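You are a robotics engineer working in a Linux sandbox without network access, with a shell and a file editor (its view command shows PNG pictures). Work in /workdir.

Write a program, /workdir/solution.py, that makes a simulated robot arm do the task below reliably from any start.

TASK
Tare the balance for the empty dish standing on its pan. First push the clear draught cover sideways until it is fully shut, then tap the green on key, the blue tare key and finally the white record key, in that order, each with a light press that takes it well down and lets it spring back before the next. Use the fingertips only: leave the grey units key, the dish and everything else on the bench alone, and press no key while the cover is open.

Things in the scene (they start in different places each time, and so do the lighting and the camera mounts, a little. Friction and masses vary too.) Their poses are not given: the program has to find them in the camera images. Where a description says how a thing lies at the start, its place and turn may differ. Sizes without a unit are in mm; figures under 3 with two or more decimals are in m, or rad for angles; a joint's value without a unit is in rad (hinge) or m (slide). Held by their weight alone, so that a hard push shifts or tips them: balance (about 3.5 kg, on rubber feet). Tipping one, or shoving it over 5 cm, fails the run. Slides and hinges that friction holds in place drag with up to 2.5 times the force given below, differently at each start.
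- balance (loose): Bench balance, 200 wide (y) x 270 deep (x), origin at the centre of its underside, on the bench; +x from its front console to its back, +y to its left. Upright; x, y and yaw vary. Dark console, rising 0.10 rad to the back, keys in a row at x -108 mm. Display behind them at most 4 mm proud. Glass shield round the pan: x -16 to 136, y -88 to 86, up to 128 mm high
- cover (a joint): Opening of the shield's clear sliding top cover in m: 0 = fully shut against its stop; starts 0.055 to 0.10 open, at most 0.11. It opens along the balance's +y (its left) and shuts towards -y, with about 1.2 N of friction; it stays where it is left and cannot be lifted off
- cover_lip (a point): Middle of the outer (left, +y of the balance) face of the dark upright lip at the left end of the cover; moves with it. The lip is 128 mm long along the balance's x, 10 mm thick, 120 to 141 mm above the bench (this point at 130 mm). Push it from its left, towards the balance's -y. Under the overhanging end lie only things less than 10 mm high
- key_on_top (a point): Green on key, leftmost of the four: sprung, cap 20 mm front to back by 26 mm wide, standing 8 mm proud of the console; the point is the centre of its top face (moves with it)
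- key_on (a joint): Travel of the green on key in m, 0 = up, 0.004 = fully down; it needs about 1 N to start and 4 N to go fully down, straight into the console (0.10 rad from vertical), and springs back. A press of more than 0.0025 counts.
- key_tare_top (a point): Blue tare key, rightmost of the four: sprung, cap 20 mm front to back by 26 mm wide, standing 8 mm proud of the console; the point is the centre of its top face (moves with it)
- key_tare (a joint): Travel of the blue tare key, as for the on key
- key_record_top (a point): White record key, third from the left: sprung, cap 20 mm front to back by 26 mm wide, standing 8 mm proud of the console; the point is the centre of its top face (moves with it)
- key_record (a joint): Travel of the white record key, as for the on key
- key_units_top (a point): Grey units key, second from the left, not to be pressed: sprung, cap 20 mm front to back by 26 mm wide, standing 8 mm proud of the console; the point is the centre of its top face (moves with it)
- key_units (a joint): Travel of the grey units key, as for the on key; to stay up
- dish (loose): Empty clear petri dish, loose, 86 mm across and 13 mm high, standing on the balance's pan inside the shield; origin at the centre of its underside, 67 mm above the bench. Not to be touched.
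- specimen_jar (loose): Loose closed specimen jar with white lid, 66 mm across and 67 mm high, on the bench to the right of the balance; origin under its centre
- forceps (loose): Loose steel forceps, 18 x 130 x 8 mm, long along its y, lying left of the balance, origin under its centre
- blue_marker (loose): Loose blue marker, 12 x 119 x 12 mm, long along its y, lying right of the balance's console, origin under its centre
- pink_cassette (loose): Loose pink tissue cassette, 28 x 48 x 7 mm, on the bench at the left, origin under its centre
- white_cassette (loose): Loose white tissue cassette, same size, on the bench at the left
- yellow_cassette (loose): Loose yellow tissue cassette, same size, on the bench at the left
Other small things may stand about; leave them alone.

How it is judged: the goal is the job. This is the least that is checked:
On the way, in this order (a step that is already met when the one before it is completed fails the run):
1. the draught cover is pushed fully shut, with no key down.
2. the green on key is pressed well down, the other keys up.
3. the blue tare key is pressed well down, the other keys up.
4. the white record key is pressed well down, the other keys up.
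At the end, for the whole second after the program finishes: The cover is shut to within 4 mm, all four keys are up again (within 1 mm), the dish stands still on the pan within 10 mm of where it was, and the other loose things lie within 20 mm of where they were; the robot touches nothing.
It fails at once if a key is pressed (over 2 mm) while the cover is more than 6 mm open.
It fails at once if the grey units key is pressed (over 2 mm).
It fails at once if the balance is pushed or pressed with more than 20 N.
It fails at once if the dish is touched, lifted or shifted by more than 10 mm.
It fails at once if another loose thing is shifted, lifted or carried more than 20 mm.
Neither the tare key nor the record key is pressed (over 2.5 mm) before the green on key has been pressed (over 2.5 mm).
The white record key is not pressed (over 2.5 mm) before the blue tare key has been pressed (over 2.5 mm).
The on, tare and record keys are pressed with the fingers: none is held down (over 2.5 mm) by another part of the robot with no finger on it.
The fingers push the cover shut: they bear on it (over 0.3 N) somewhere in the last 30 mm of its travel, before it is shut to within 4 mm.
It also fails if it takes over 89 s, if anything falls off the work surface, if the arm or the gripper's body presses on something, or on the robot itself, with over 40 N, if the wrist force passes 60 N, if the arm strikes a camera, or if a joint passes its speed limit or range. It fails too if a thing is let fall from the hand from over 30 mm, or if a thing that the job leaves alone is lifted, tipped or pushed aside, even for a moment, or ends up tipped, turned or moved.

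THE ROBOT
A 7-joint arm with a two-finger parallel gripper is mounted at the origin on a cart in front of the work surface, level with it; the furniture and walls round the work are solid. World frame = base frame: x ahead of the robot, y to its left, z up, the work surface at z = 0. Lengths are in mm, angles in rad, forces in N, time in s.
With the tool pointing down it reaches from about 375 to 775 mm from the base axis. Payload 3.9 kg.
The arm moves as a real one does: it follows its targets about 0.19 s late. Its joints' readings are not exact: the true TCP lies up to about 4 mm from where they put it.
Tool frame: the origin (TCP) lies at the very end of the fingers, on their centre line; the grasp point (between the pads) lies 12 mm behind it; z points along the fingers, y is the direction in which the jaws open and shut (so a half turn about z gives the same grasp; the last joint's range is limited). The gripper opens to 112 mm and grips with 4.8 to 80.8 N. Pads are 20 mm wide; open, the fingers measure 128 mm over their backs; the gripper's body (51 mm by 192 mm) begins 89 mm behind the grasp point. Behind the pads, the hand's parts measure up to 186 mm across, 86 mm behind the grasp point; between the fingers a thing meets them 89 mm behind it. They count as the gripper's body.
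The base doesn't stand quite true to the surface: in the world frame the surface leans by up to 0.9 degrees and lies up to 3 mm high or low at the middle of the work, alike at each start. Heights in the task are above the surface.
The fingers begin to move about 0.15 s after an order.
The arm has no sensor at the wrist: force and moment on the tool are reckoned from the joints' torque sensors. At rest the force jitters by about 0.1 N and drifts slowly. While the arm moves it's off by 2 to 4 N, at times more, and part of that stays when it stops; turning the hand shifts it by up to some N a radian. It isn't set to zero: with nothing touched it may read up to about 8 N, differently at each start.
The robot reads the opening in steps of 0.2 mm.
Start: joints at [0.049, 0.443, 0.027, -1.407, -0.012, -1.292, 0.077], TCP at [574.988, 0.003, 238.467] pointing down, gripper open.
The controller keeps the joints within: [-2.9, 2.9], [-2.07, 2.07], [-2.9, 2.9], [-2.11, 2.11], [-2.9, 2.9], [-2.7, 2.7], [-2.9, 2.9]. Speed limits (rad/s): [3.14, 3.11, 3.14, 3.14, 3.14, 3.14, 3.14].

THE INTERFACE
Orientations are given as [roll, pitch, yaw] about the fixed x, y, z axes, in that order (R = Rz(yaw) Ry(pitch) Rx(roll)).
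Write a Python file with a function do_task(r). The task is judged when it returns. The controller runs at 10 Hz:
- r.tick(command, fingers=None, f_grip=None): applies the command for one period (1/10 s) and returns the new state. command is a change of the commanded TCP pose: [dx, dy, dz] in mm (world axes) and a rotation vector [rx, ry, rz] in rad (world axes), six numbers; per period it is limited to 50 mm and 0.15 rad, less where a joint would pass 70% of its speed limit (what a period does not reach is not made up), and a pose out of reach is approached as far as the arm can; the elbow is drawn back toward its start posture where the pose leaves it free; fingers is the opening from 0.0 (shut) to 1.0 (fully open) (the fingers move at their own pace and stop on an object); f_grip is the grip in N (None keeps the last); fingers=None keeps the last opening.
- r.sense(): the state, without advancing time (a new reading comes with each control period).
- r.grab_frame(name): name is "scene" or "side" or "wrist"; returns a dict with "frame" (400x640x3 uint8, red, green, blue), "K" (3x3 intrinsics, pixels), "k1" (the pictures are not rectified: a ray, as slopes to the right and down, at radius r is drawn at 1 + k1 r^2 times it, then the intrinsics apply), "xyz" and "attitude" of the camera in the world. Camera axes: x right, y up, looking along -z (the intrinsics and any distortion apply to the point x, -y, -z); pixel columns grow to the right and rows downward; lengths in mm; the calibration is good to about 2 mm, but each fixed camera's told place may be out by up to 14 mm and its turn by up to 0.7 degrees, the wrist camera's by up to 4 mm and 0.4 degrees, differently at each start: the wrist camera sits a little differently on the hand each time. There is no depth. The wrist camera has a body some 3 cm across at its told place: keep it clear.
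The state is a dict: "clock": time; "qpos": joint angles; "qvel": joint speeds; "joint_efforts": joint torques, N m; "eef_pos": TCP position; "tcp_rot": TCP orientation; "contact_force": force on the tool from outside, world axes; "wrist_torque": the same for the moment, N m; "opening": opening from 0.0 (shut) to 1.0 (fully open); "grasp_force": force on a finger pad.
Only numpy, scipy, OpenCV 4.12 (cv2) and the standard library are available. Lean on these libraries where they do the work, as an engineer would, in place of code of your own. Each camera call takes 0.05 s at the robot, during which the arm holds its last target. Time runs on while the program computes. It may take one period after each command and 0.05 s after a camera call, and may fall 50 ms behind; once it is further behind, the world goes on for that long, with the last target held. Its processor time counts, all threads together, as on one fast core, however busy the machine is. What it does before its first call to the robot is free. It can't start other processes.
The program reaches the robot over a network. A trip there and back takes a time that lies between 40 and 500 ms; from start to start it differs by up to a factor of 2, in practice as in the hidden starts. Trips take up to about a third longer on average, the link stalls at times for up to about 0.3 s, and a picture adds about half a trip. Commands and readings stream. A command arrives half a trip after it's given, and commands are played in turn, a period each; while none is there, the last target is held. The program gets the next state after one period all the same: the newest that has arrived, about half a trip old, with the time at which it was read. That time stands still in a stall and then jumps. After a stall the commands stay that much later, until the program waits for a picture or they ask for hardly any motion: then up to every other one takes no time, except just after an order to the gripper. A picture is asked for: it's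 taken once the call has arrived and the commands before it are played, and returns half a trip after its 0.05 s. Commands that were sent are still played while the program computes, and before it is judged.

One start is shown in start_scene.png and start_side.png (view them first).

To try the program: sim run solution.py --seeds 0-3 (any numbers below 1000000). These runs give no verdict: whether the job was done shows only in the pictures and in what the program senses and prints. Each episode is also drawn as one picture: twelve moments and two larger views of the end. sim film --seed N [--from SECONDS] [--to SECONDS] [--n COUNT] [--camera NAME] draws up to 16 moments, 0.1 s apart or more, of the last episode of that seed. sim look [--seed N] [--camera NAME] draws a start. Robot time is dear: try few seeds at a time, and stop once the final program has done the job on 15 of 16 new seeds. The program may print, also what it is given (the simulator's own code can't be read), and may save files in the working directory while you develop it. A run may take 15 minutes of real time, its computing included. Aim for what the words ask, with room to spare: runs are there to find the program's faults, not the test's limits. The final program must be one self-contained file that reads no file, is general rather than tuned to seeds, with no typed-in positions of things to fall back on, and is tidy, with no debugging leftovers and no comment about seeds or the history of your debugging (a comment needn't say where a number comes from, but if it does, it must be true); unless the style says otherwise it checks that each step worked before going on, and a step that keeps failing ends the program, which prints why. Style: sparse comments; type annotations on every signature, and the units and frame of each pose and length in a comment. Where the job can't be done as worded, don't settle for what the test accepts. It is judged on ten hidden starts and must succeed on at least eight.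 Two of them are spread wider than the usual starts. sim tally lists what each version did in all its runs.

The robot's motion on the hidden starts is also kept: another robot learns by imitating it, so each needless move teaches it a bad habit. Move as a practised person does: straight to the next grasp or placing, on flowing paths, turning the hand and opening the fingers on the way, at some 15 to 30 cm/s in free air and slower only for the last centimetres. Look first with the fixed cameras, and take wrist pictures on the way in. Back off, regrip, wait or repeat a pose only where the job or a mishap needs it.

View /workdir/start_scene.png

View /workdir/start_side.png

```bash
cd /workdir; ls -la; sim --help; sim run --help; sim look --help; sim film --help; python3 -V; nproc
```

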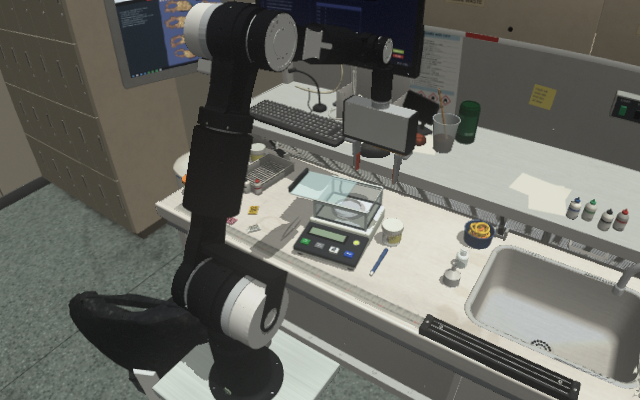

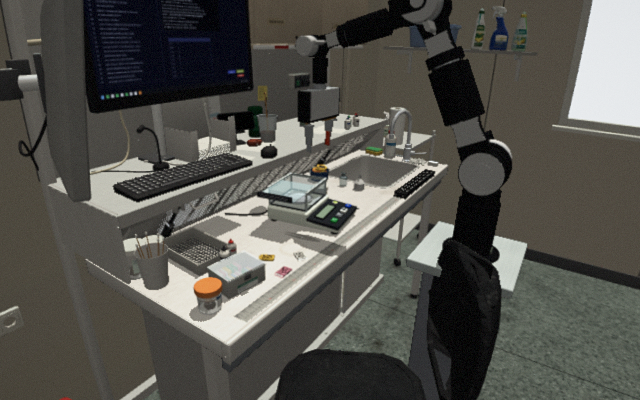

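```text
total 824
drwxr-xr-x  3 agent agent   4096 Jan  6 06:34 .
drwxr-xr-x 23 root  root    4096 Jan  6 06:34 ..
drwxr-xr-x  2 agent agent   4096 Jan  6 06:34 pics
-rw-r--r--  1 agent agent 368817 Jan  1  1970 start_scene.png
-rw-r--r--  1 agent agent 458652 Jan  1  1970 start_side.png
usage: sim [-h] {run,look,film,tally} ...

positional arguments:
  {run,look,film,tally}

options:
  -h, --help            show this help message and exit
usage: sim run [-h] [--seeds SEEDS] [--film] program

positional arguments:
  program

options:
  -h, --help     show this help message and exit
  --seeds SEEDS
  --film
usage: sim look [-h] [--seed SEED] [--camera CAMERA]

options:
  -h, --help       show this help message and exit
  --seed SEED
  --camera CAMERA
usage: sim film [-h] [--seed SEED] [--from START] [--to STOP] [--n N]
                [--camera CAMERA]

options:
  -h, --help       show this help message and exit
  --seed SEED
  --from START
  --to STOP
  --n N
  --camera CAMERA
Python 3.13.15
4
```

```bash
cd /workdir; sim look --seed 0 --camera wrist; sim look --seed 1 --camera wrist; sim look --seed 1; ls pics; python3 -c "import matplotlib, PIL; print('ok')"
```

```text
picture: /workdir/pics/look_1.png
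picture: /workdir/pics/look_2.png
picture: /workdir/pics/look_3.png
look_1.png
look_2.png
look_3.png
Traceback (most recent call last):
  File "<string>", line 1, in <module>
    import matplotlib, PIL; print('ok')
    ^^^^^^^^^^^^^^^^^^^^^^
ModuleNotFoundError: No module named 'matplotlib'
```

View /workdir/pics/look_1.png

View /workdir/pics/look_2.png

View /workdir/pics/look_3.png

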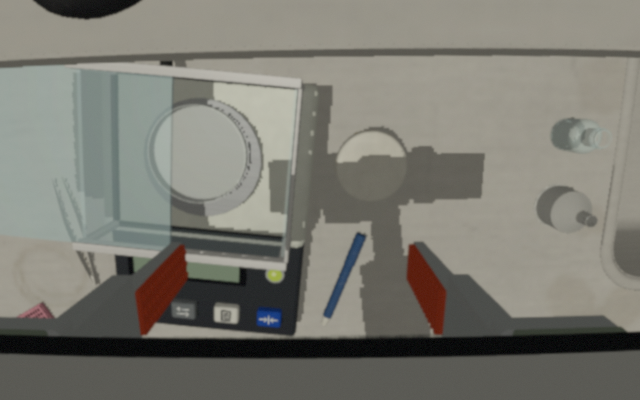

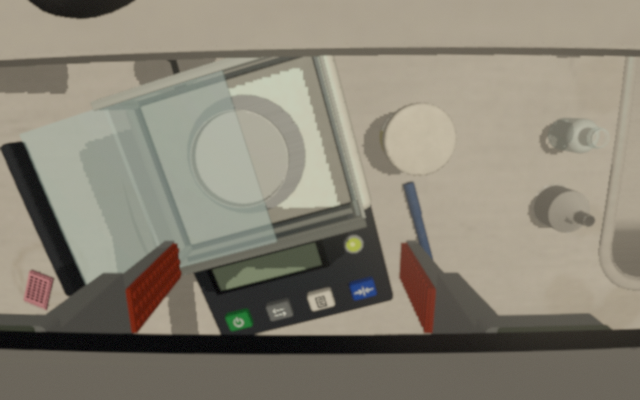

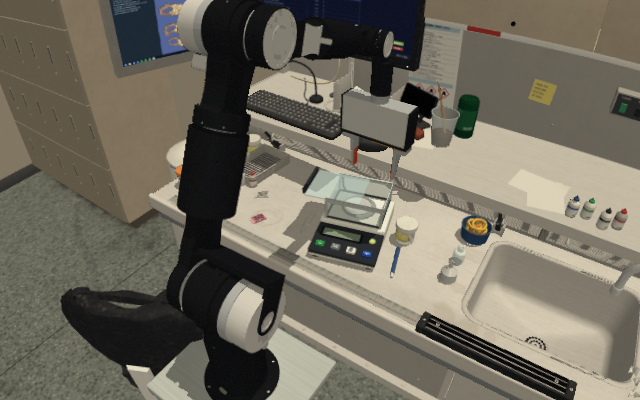

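```bash
cd /workdir; mkdir -p data; cat > grab.py <<'E'
import pickle, os, numpy as np
def do_task(r):
    s=r.sense()
    d={n:r.grab_frame(n) for n in ("scene","side","wrist")}
    d['s']=s
    n=len([f for f in os.listdir('/workdir/data') if f.startswith('g')])
    pickle.dump(d,open(f'/workdir/data/g{n}.pkl','wb'))
    np.set_printoptions(precision=3,suppress=True)
    if n==0: print(s)
    for k in ("scene","side","wrist"):
        print(n,k,d[k]['xyz'],d[k]['attitude'],d[k]['k1'],np.array(d[k]['K']).ravel()[[0,2,4,5]])
    print(r.sense()['clock'])
E
time sim run grab.py --seeds 0-7; ls data
```

```text
seed 0: ran (2.23 s)
  peaks (forces smoothed over 0.04 s; joint_speed as a share of its limit): {'wrist_N': 0.01, 'joint_speed': 0.0}
  printed:
    1 scene [-345.328 -453.929  914.49 ] [ 0.891  0.031 -0.992] -0.11644782534658081 [437.305 315.907 437.305 202.362]
    1 side [-170.999 1179.009  568.78 ] [ 1.204 -0.001 -2.584] -0.07095356248396582 [389.233 309.97  389.233 197.157]
    1 wrist [649.829 -11.598 428.612] [-0.25  -0.    -1.571] -0.05741245635715329 [398.604 319.268 398.604 203.058]
    0.8417
seed 1: ran (2.13 s)
  peaks (forces smoothed over 0.04 s; joint_speed as a share of its limit): {'wrist_N': 0.01, 'joint_speed': 0.0}
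  printed:
    {'clock': 0.0, 'qpos': array([ 0.049,  0.444,  0.027, -1.408, -0.012, -1.292,  0.077]), 'qvel': array([-0.003, -0.   ,  0.004,  0.003,  0.002,  0.003,  0.001]), 'joint_efforts': array([  2.076, -32.859,   0.193,  13.502,  -0.348,   0.174,  -0.219]), 'eef_pos': array([574.628,   0.056, 237.821]), 'tcp_rot': array([-3.142,  0.001,  0.   ]), 'contact_force': array([-0.339, -2.887, -0.655]), 'wrist_torque': array([-0.055,  0.053, -0.236]), 'grasp_force': 0.0, 'opening': 1.0000089206066012}
    0 scene [-325.747 -433.25   909.136] [ 0.901  0.005 -0.973] -0.11644782534658081 [437.305 315.907 437.305 202.362]
    0 side [-152.957 1183.366  592.733] [ 1.187 -0.008 -2.604] -0.07095356248396582 [389.233 309.97  389.233 197.157]
    0 wrist [649.829 -11.598 428.615] [-0.25  -0.    -1.571] -0.05741245635715329 [398.604 319.268 398.604 203.058]
    0.75
seed 2: ran (2.28 s)
  peaks (forces smoothed over 0.04 s; joint_speed as a share of its limit): {'wrist_N': 0.01, 'joint_speed': 0.0}
  printed:
    3 scene [-352.55  -447.778  915.171] [ 0.893  0.002 -0.971] -0.11644782534658081 [437.305 315.907 437.305 202.362]
    3 side [-145.7   1183.212  589.165] [ 1.198  0.017 -2.576] -0.07095356248396582 [389.233 309.97  389.233 197.157]
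    3 wrist [649.825 -11.604 428.621] [-0.25  -0.    -1.571] -0.05741245635715329 [398.604 319.268 398.604 203.058]
    0.8917
seed 3: ran (2.14 s)
  peaks (forces smoothed over 0.04 s; joint_speed as a share of its limit): {'wrist_N': 0.01, 'joint_speed': 0.0}
  printed:
    2 scene [-340.347 -434.257  919.784] [ 0.895 -0.025 -0.937] -0.11644782534658081 [437.305 315.907 437.305 202.362]
    2 side [-171.38  1184.313  587.502] [ 1.199 -0.042 -2.552] -0.07095356248396582 [389.233 309.97  389.233 197.157]
    2 wrist [649.828 -11.6   428.613] [-0.25  -0.    -1.571] -0.05741245635715329 [398.604 319.268 398.604 203.058]
    0.7667
seed 4: ran (2.06 s)
  peaks (forces smoothed over 0.04 s; joint_speed as a share of its limit): {'wrist_N': 0.01, 'joint_speed': 0.0}
  printed:
    5 scene [-334.535 -425.723  937.976] [ 0.869 -0.003 -0.976] -0.11644782534658081 [437.305 315.907 437.305 202.362]
    5 side [-164.301 1181.888  593.642] [ 1.199 -0.038 -2.563] -0.07095356248396582 [389.233 309.97  389.233 197.157]
    5 wrist [649.831 -11.596 428.615] [-0.25  -0.    -1.571] -0.05741245635715329 [398.604 319.268 398.604 203.058]
    0.6917
seed 5: ran (2.31 s)
  peaks (forces smoothed over 0.04 s; joint_speed as a share of its limit): {'wrist_N': 0.01, 'joint_speed': 0.0}
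  printed:
    4 scene [-334.63  -421.231  912.056] [ 0.91   0.008 -0.987] -0.11644782534658081 [437.305 315.907 437.305 202.362]
    4 side [-146.498 1172.308  583.078] [ 1.187  0.012 -2.589] -0.07095356248396582 [389.233 309.97  389.233 197.157]
    4 wrist [649.825 -11.604 428.619] [-0.25  -0.    -1.571] -0.05741245635715329 [398.604 319.268 398.604 203.058]
    0.9083
seed 6: ran (2.35 s)
  peaks (forces smoothed over 0.04 s; joint_speed as a share of its limit): {'wrist_N': 0.01, 'joint_speed': 0.0}
  printed:
    6 scene [-325.483 -419.124  938.225] [ 0.892  0.014 -0.983] -0.11644782534658081 [437.305 315.907 437.305 202.362]
    6 side [-171.134 1181.705  599.282] [ 1.187 -0.008 -2.568] -0.07095356248396582 [389.233 309.97  389.233 197.157]
    6 wrist [649.829 -11.598 428.614] [-0.25  -0.    -1.571] -0.05741245635715329 [398.604 319.268 398.604 203.058]
    0.95
seed 7: ran (2.26 s)
  peaks (forces smoothed over 0.04 s; joint_speed as a share of its limit): {'wrist_N': 0.01, 'joint_speed': 0.0}
  printed:
    7 scene [-361.478 -440.722  906.462] [ 0.917  0.015 -1.006] -0.11644782534658081 [437.305 315.907 437.305 202.362]
    7 side [-171.166 1164.443  568.039] [ 1.212 -0.033 -2.553] -0.07095356248396582 [389.233 309.97  389.233 197.157]
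    7 wrist [649.831 -11.596 428.615] [-0.25  -0.    -1.571] -0.05741245635715329 [398.604 319.268 398.604 203.058]
    0.8667
8 run
g0.pkl
g1.pkl
g2.pkl
g3.pkl
g4.pkl
g5.pkl
g6.pkl
g7.pkl

real	0m20.118s
user	0m0.049s
sys	0m0.004s
```

```bash
cd /workdir; cat > v.py <<'E'
import pickle,cv2,numpy as np
D=[pickle.load(open(f'data/g{i}.pkl','rb')) for i in range(8)]
def m(ims,c): return np.vstack([np.hstack(ims[i:i+c]) for i in range(0,len(ims),c)])[...,::-1]
cv2.imwrite('pics/w.png',m([d['wrist']['frame'] for d in D],2))
cv2.imwrite('pics/s.png',m([cv2.resize(d['scene']['frame'][150:290,260:420],None,fx=3,fy=3,interpolation=cv2.INTER_CUBIC) for d in D],4))
cv2.imwrite('pics/t.png',m([cv2.resize(d['side']['frame'][140:260,230:390],None,fx=3,fy=3,interpolation=cv2.INTER_CUBIC) for d in D],4))
E
python3 v.py
```

View /workdir/pics/w.png

View /workdir/pics/s.png

View /workdir/pics/t.png

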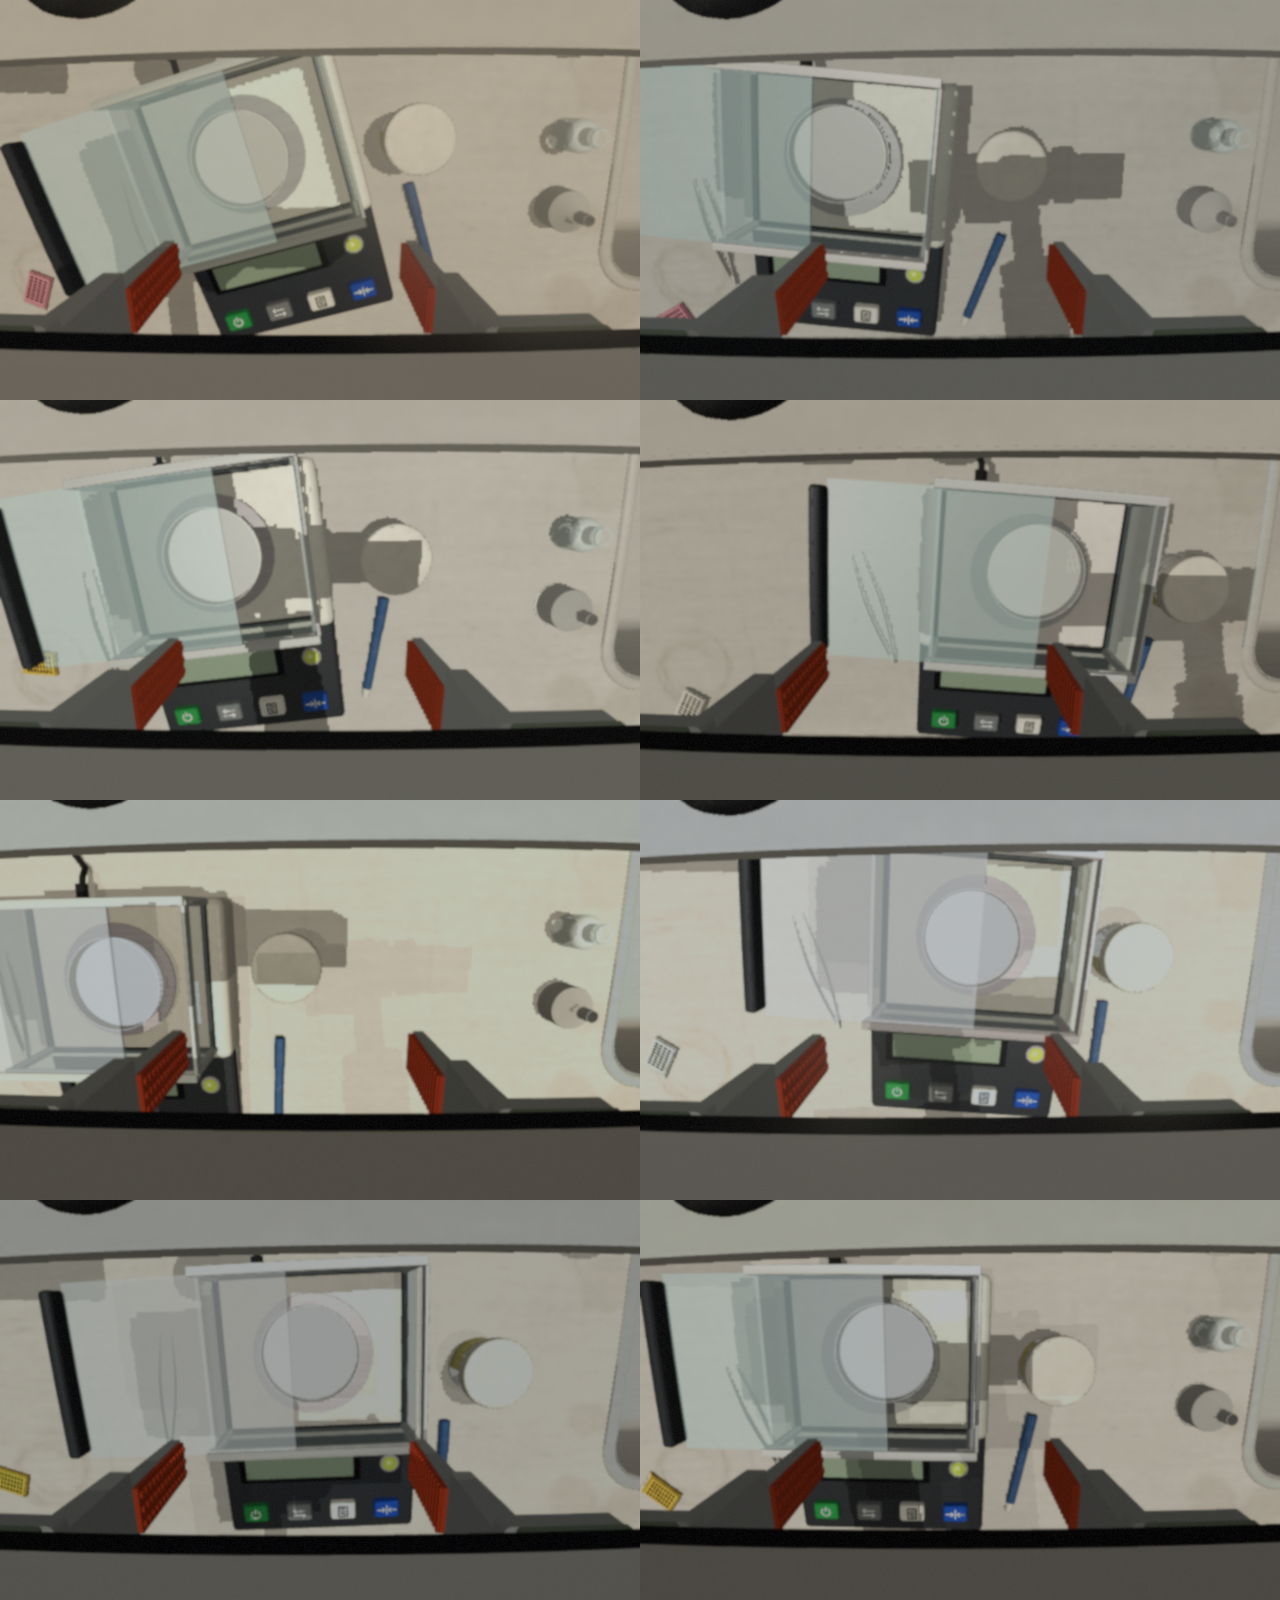

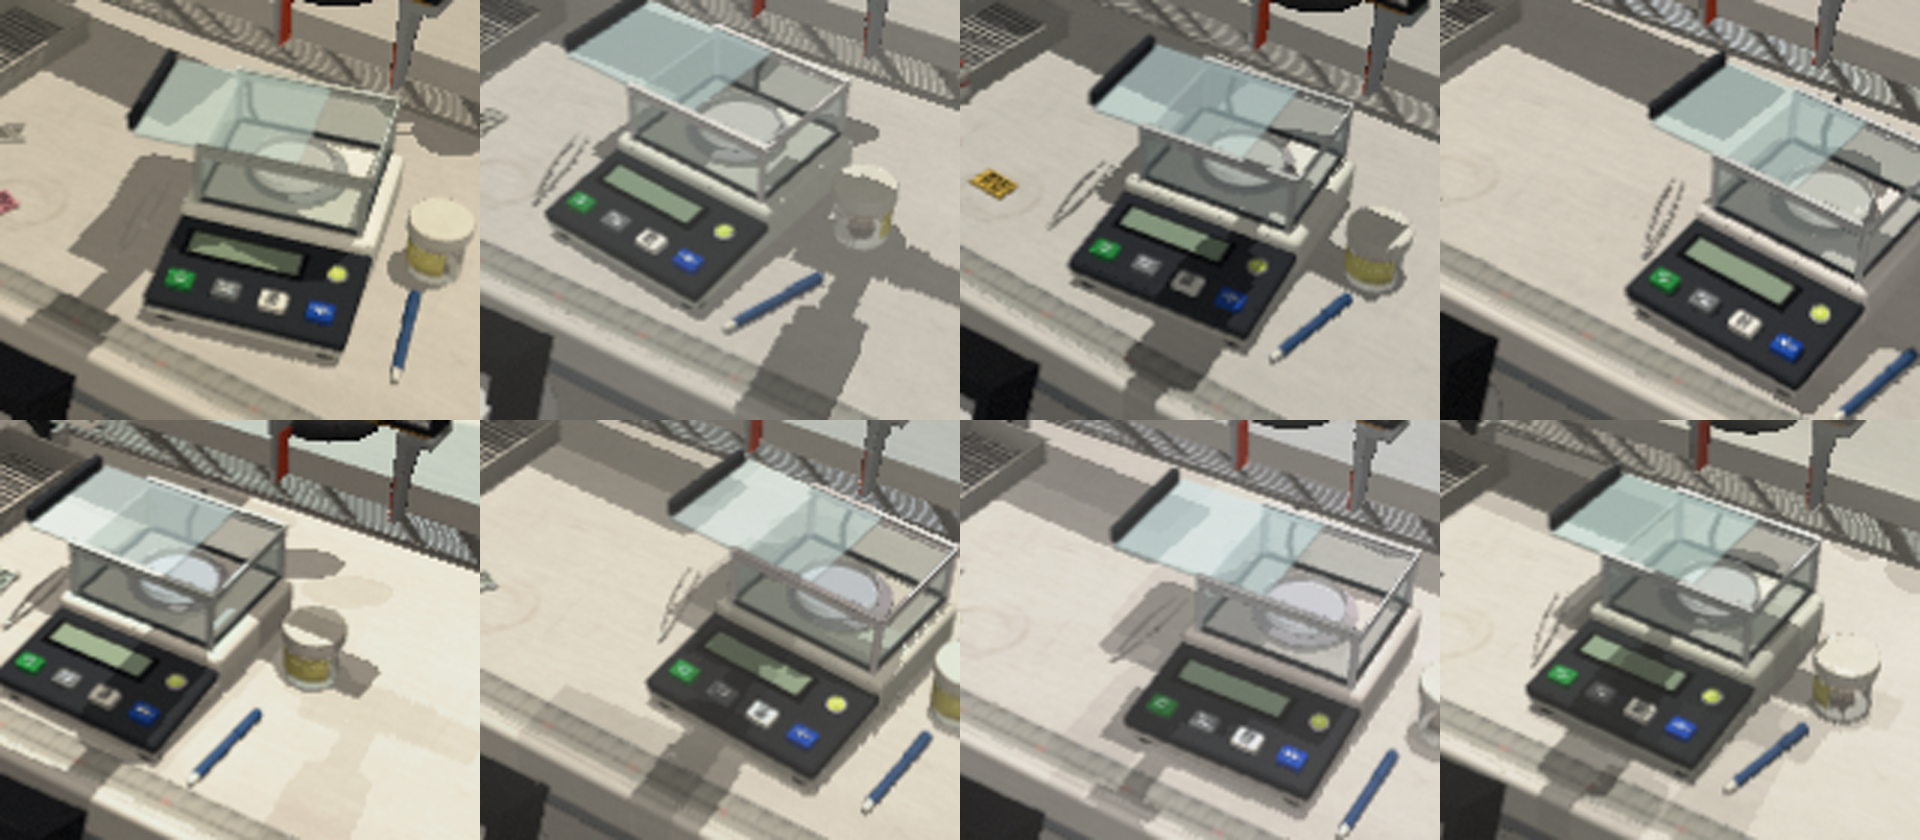

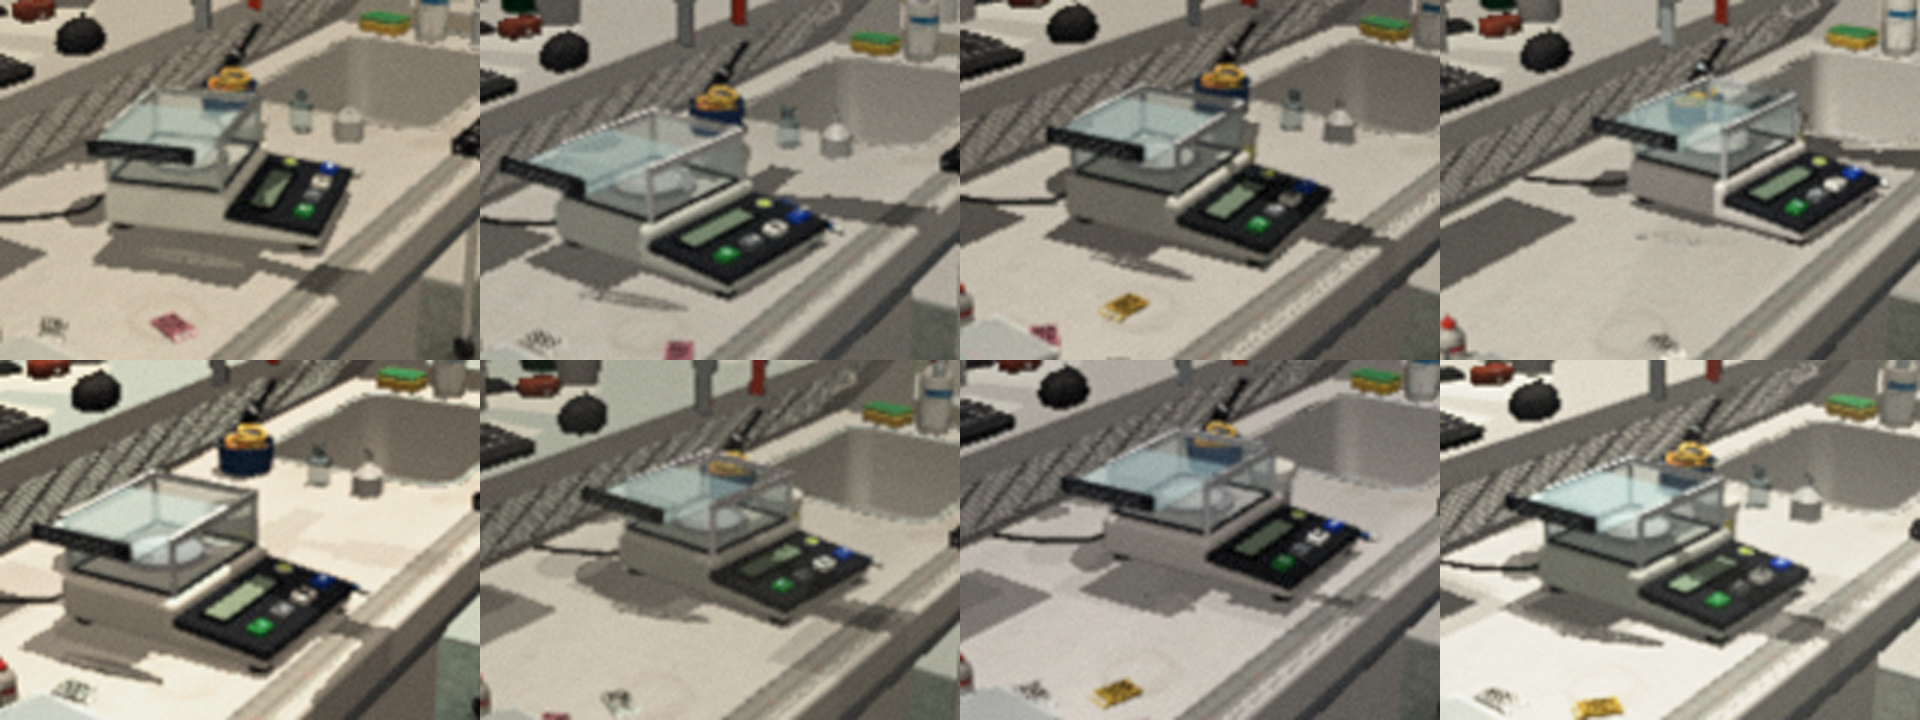

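```bash
cd /workdir; cat > geo.py <<'E'
import pickle,cv2,numpy as np
from scipy.spatial.transform import Rotation as Rot
np.set_printoptions(precision=2,suppress=True,linewidth=160)
def Rc(f): return Rot.from_euler('xyz',f['attitude']).as_matrix()@np.diag([1,-1,-1])
def ray(f,uv):
    p=cv2.undistortPoints(np.array(uv,float).reshape(-1,1,2),np.array(f['K']),np.array([f['k1'],0,0,0])).reshape(-1,2)
    d=np.c_[p,np.ones(len(p))]@Rc(f).T
    return d/np.linalg.norm(d,axis=1,keepdims=True)
def proj(f,P):
    c=(np.atleast_2d(P)-f['xyz'])@Rc(f); s=c[:,:2]/c[:,2:]; s=s*(1+f['k1']*(s**2).sum(1,keepdims=True)); K=np.array(f['K'])
    return s*K[0,0]+K[:2,2]
def onz(f,uv,z):
    d=ray(f,uv); o=np.array(f['xyz']); return o+d*((z-o[2])/d[:,2:])
def tri(obs):
    A=np.zeros((3,3));b=np.zeros(3)
    for f,uv in obs:
        d=ray(f,uv)[0];M=np.eye(3)-np.outer(d,d);A+=M;b+=M@f['xyz']
    return np.linalg.solve(A,b)
def blobs(f,lo,hi):
    h=cv2.cvtColor(f['frame'],cv2.COLOR_RGB2HSV)
    m=cv2.inRange(h,lo,hi)
    n,l,st,c=cv2.connectedComponentsWithStats(m)
    return [(c[i],st[i,4]) for i in range(1,n) if st[i,4]>6]
E
cat > a.py <<'E'
from geo import *
for i in range(8):
    d=pickle.load(open(f'data/g{i}.pkl','rb'))
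    P=[]
    for nm,lo,hi in (('g',(55,120,45),(85,255,255)),('b',(105,150,60),(125,255,255))):
        obs=[]
        for c in ('scene','side','wrist'):
            B=[(b,a) for b,a in blobs(d[c],lo,hi) if 380<onz(d[c],b,40)[0,0]<500 and abs(onz(d[c],b,40)[0,1])<250]
            print('  ',i,nm,c,[(onz(d[c],b,40)[0,:2],int(a)) for b,a in B])
            if B: obs.append((d[c],max(B,key=lambda x:x[1])[0]))
        P.append(tri(obs))
    print(i,P,np.linalg.norm(P[0]-P[1]))
d=pickle.load(open(f'data/g0.pkl','rb'))
for c in ('scene','side','wrist'): cv2.imwrite(f'pics/{c}2.png',cv2.resize(d[c]['frame'],None,fx=2.5,fy=2.5,interpolation=cv2.INTER_CUBIC)[...,::-1])
E
python3 a.py
```

View /workdir/pics/side2.png

View /workdir/pics/scene2.png

View /workdir/pics/wrist2.png

```text
   0 g scene [(array([429.95,  73.73]), 50)]
   0 g side [(array([417.33,  75.17]), 21)]
   0 g wrist [(array([420.04,  76.35]), 364)]
   0 b scene [(array([466.81, -59.47]), 53)]
   0 b side [(array([454.83, -60.86]), 14)]
   0 b wrist [(array([458.74, -55.37]), 224), (array([450.75, -67.44]), 39)]
0 [array([422.12,  73.3 ,  42.01]), array([458.9 , -58.97,  42.03])] 137.28386494326742
   1 g scene [(array([450.29, 181.71]), 20)]
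   1 g side [(array([420.89, 219.95]), 33)]
   1 g wrist []
   1 b scene [(array([431.37,  41.77]), 23)]
   1 b side [(array([407.04,  87.69]), 26)]
   1 b wrist [(array([423.59,  43.23]), 355)]
1 [array([449.15, 185.63,  27.31]), array([427.36,  46.03,  30.89])] 141.33549737442982
   2 g scene [(array([426.4 , 130.73]), 50)]
   2 g side [(array([444.93, 105.32]), 26)]
   2 g wrist [(array([425.46, 131.83]), 356)]
   2 b scene [(array([443.27,  -5.34]), 48)]
   2 b side [(array([463.34, -37.71]), 7)]
   2 b wrist [(array([443.48,  -6.86]), 328)]
2 [array([428.23, 128.85,  47.22]), array([445.08,  -7.43,  47.85])] 137.32603774655377
   3 g scene [(array([420.27,  17.97]), 52)]
   3 g side [(array([433.22,  33.7 ]), 27)]
   3 g wrist [(array([421.73,   5.47]), 378)]
   3 b scene [(array([ 408.08, -120.07]), 56)]
   3 b side [(array([ 423.99, -102.17]), 19)]
   3 b wrist [(array([ 408.03, -124.91]), 133)]
3 [array([428.33,  16.09,  36.71]), array([ 417.3 , -117.91,   38.01])] 134.46713447459504
   4 g scene [(array([405.38, 242.14]), 46)]
   4 g side [(array([411.24, 244.43]), 43)]
   4 g wrist []
   4 b scene [(array([407.19, 105.98]), 44)]
   4 b side [(array([409.96, 111.75]), 13)]
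   4 b wrist []
4 [array([409.49, 244.46,  38.6 ]), array([410.96, 108.1 ,  37.38])] 136.37986456319618
   5 g scene [(array([449.68,  61.14]), 27)]
   5 g side [(array([443.93,  80.94]), 15)]
   5 g wrist [(array([455.65,  54.47]), 325)]
   5 b scene [(array([438.27, -78.91]), 31)]
   5 b side [(array([435.23, -56.25]), 11)]
   5 b wrist [(array([445.8 , -83.32]), 310)]
5 [array([453.44,  60.57,  32.74]), array([444.05, -79.5 ,  32.82])] 140.3915272731716
   6 g scene [(array([446.16,  69.19]), 15)]
   6 g side [(array([441.29,  44.96]), 22)]
   6 g wrist [(array([429.01,  57.  ]), 363)]
   6 b scene [(array([453.02, -69.1 ]), 27)]
   6 b side [(array([445.41, -93.57]), 15)]
   6 b wrist [(array([435.15, -83.45]), 376)]
6 [array([434.32,  59.22,  49.55]), array([440.11, -77.75,  50.13])] 137.0933860612035
   7 g scene [(array([429.38, 130.41]), 31)]
   7 g side [(array([445.84, 135.11]), 28)]
   7 g wrist [(array([432.  , 132.44]), 373)]
   7 b scene [(array([424.68,  -6.37]), 32)]
   7 b side [(array([442.06,  -0.84]), 11)]
   7 b wrist [(array([429.31,  -6.88]), 333)]
7 [array([436.69, 134.44,  39.25]), array([433.62,  -3.58,  38.62])] 138.06087006753305
```

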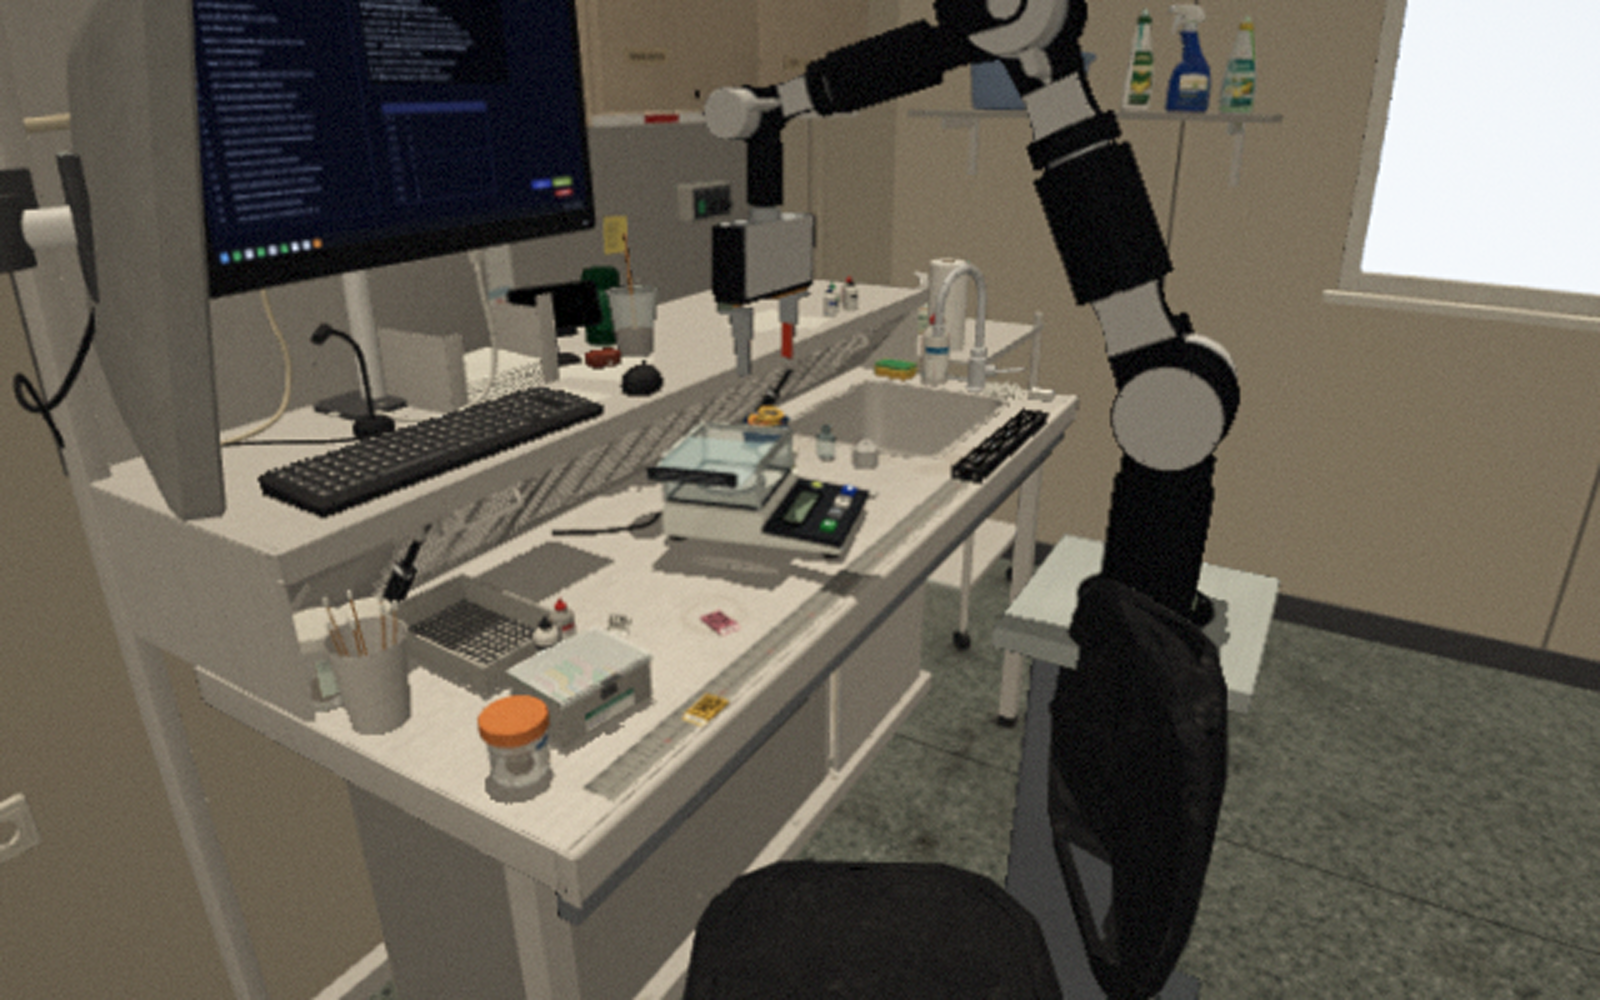

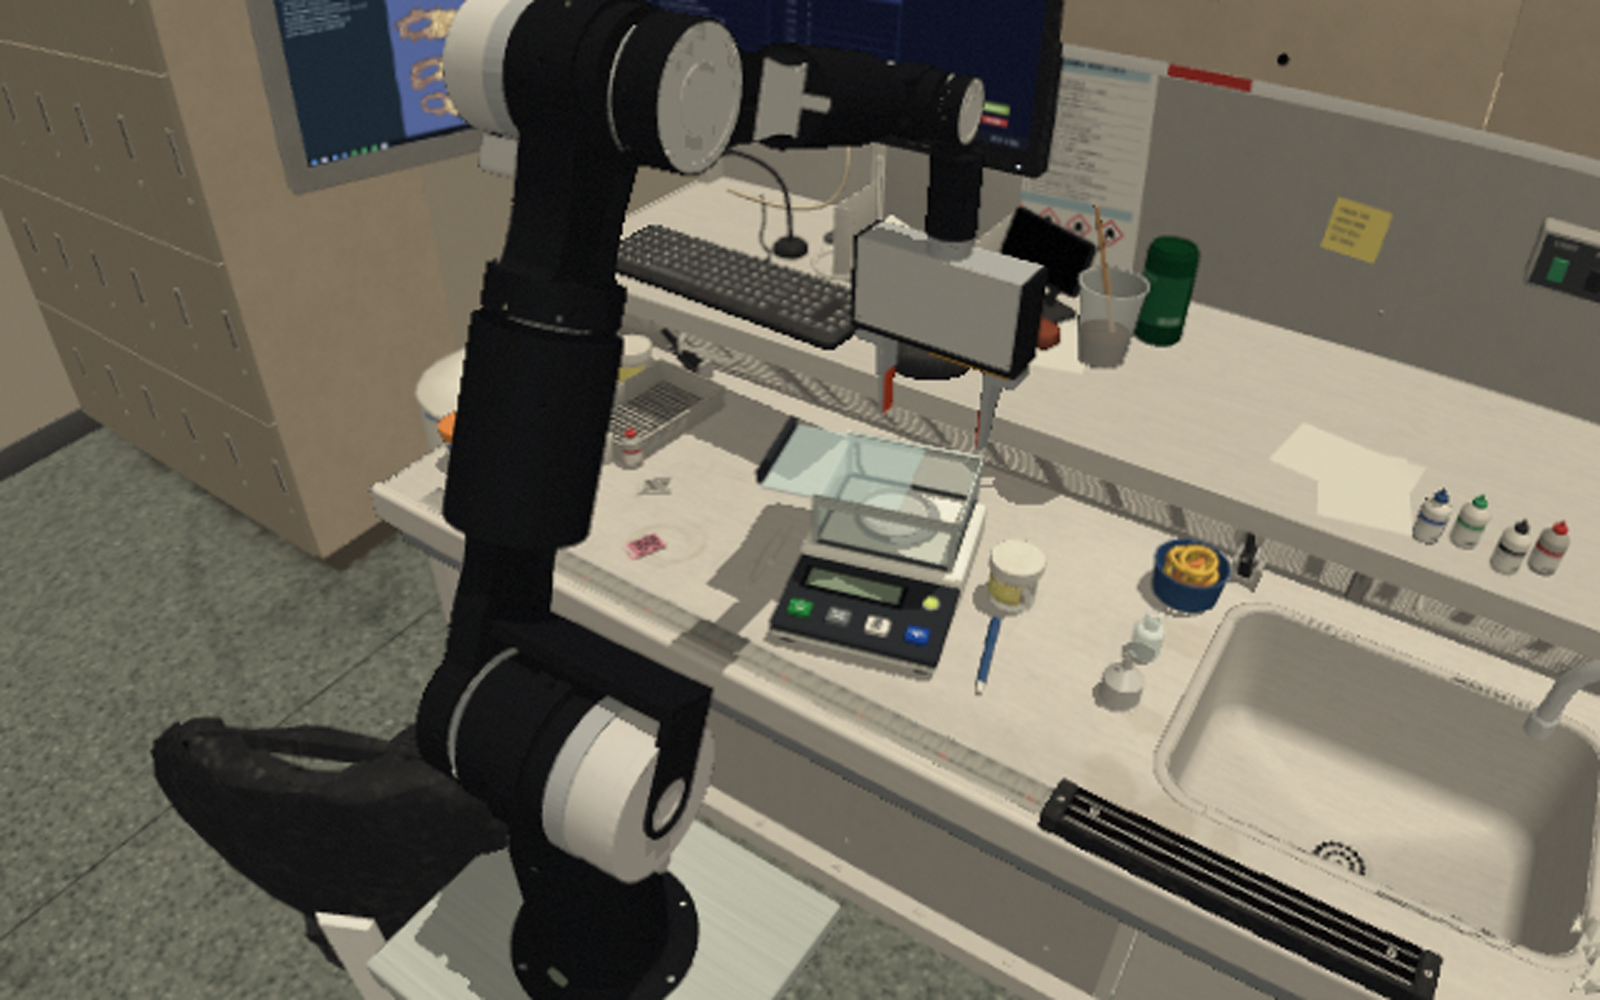

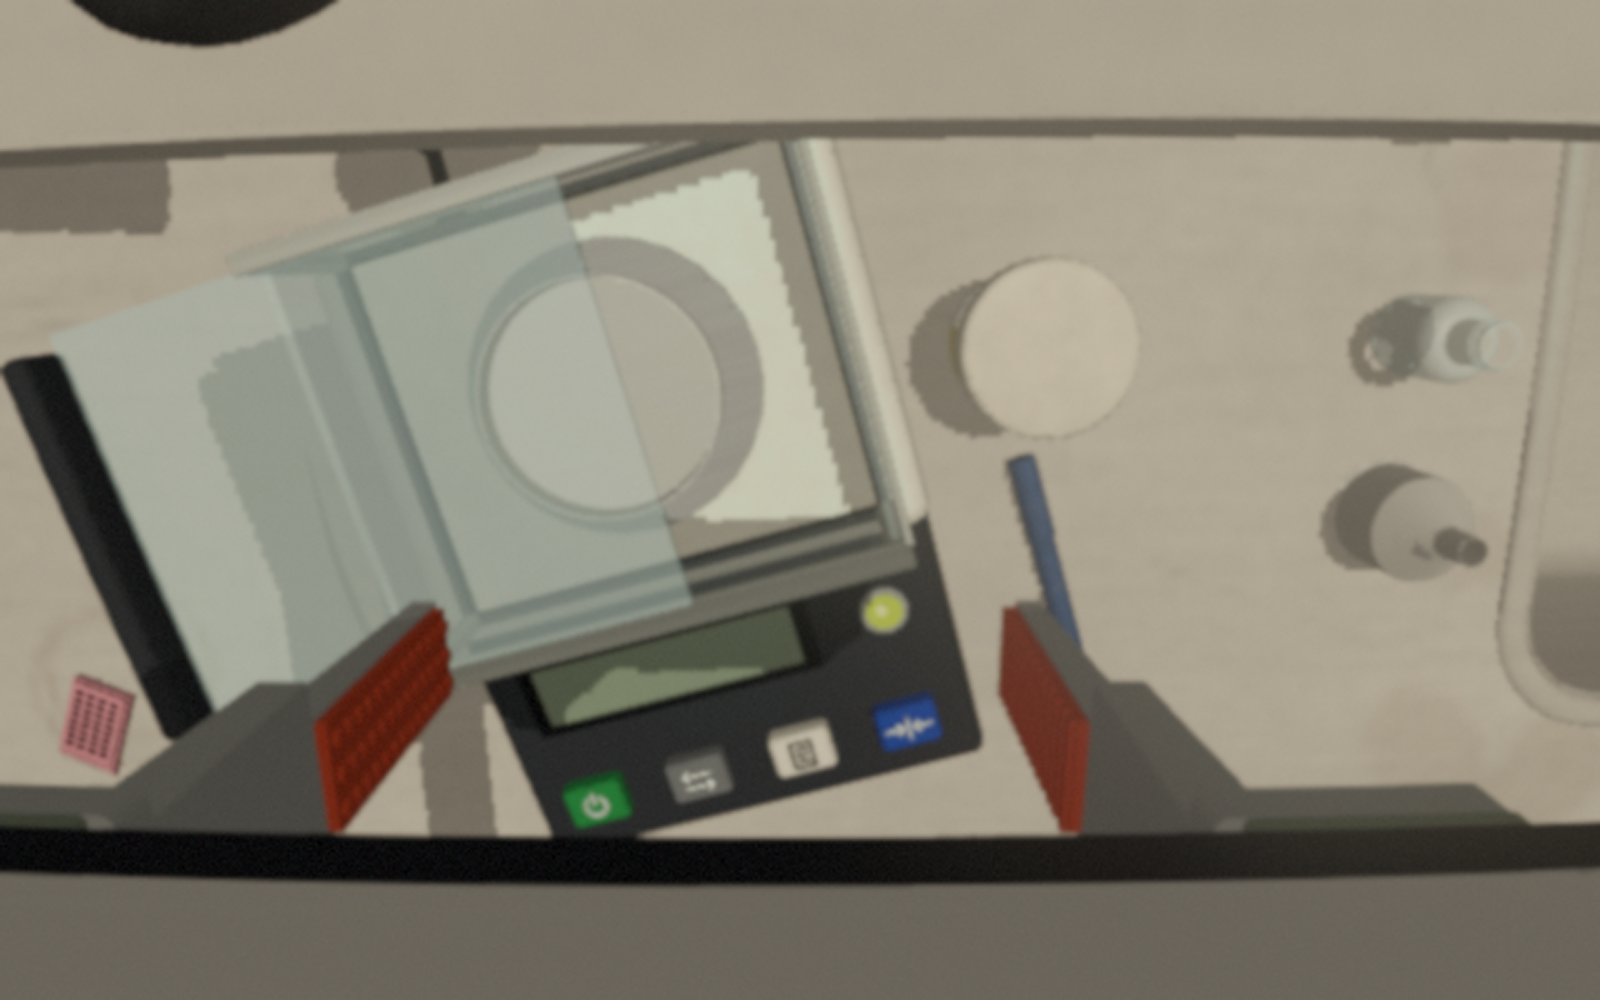

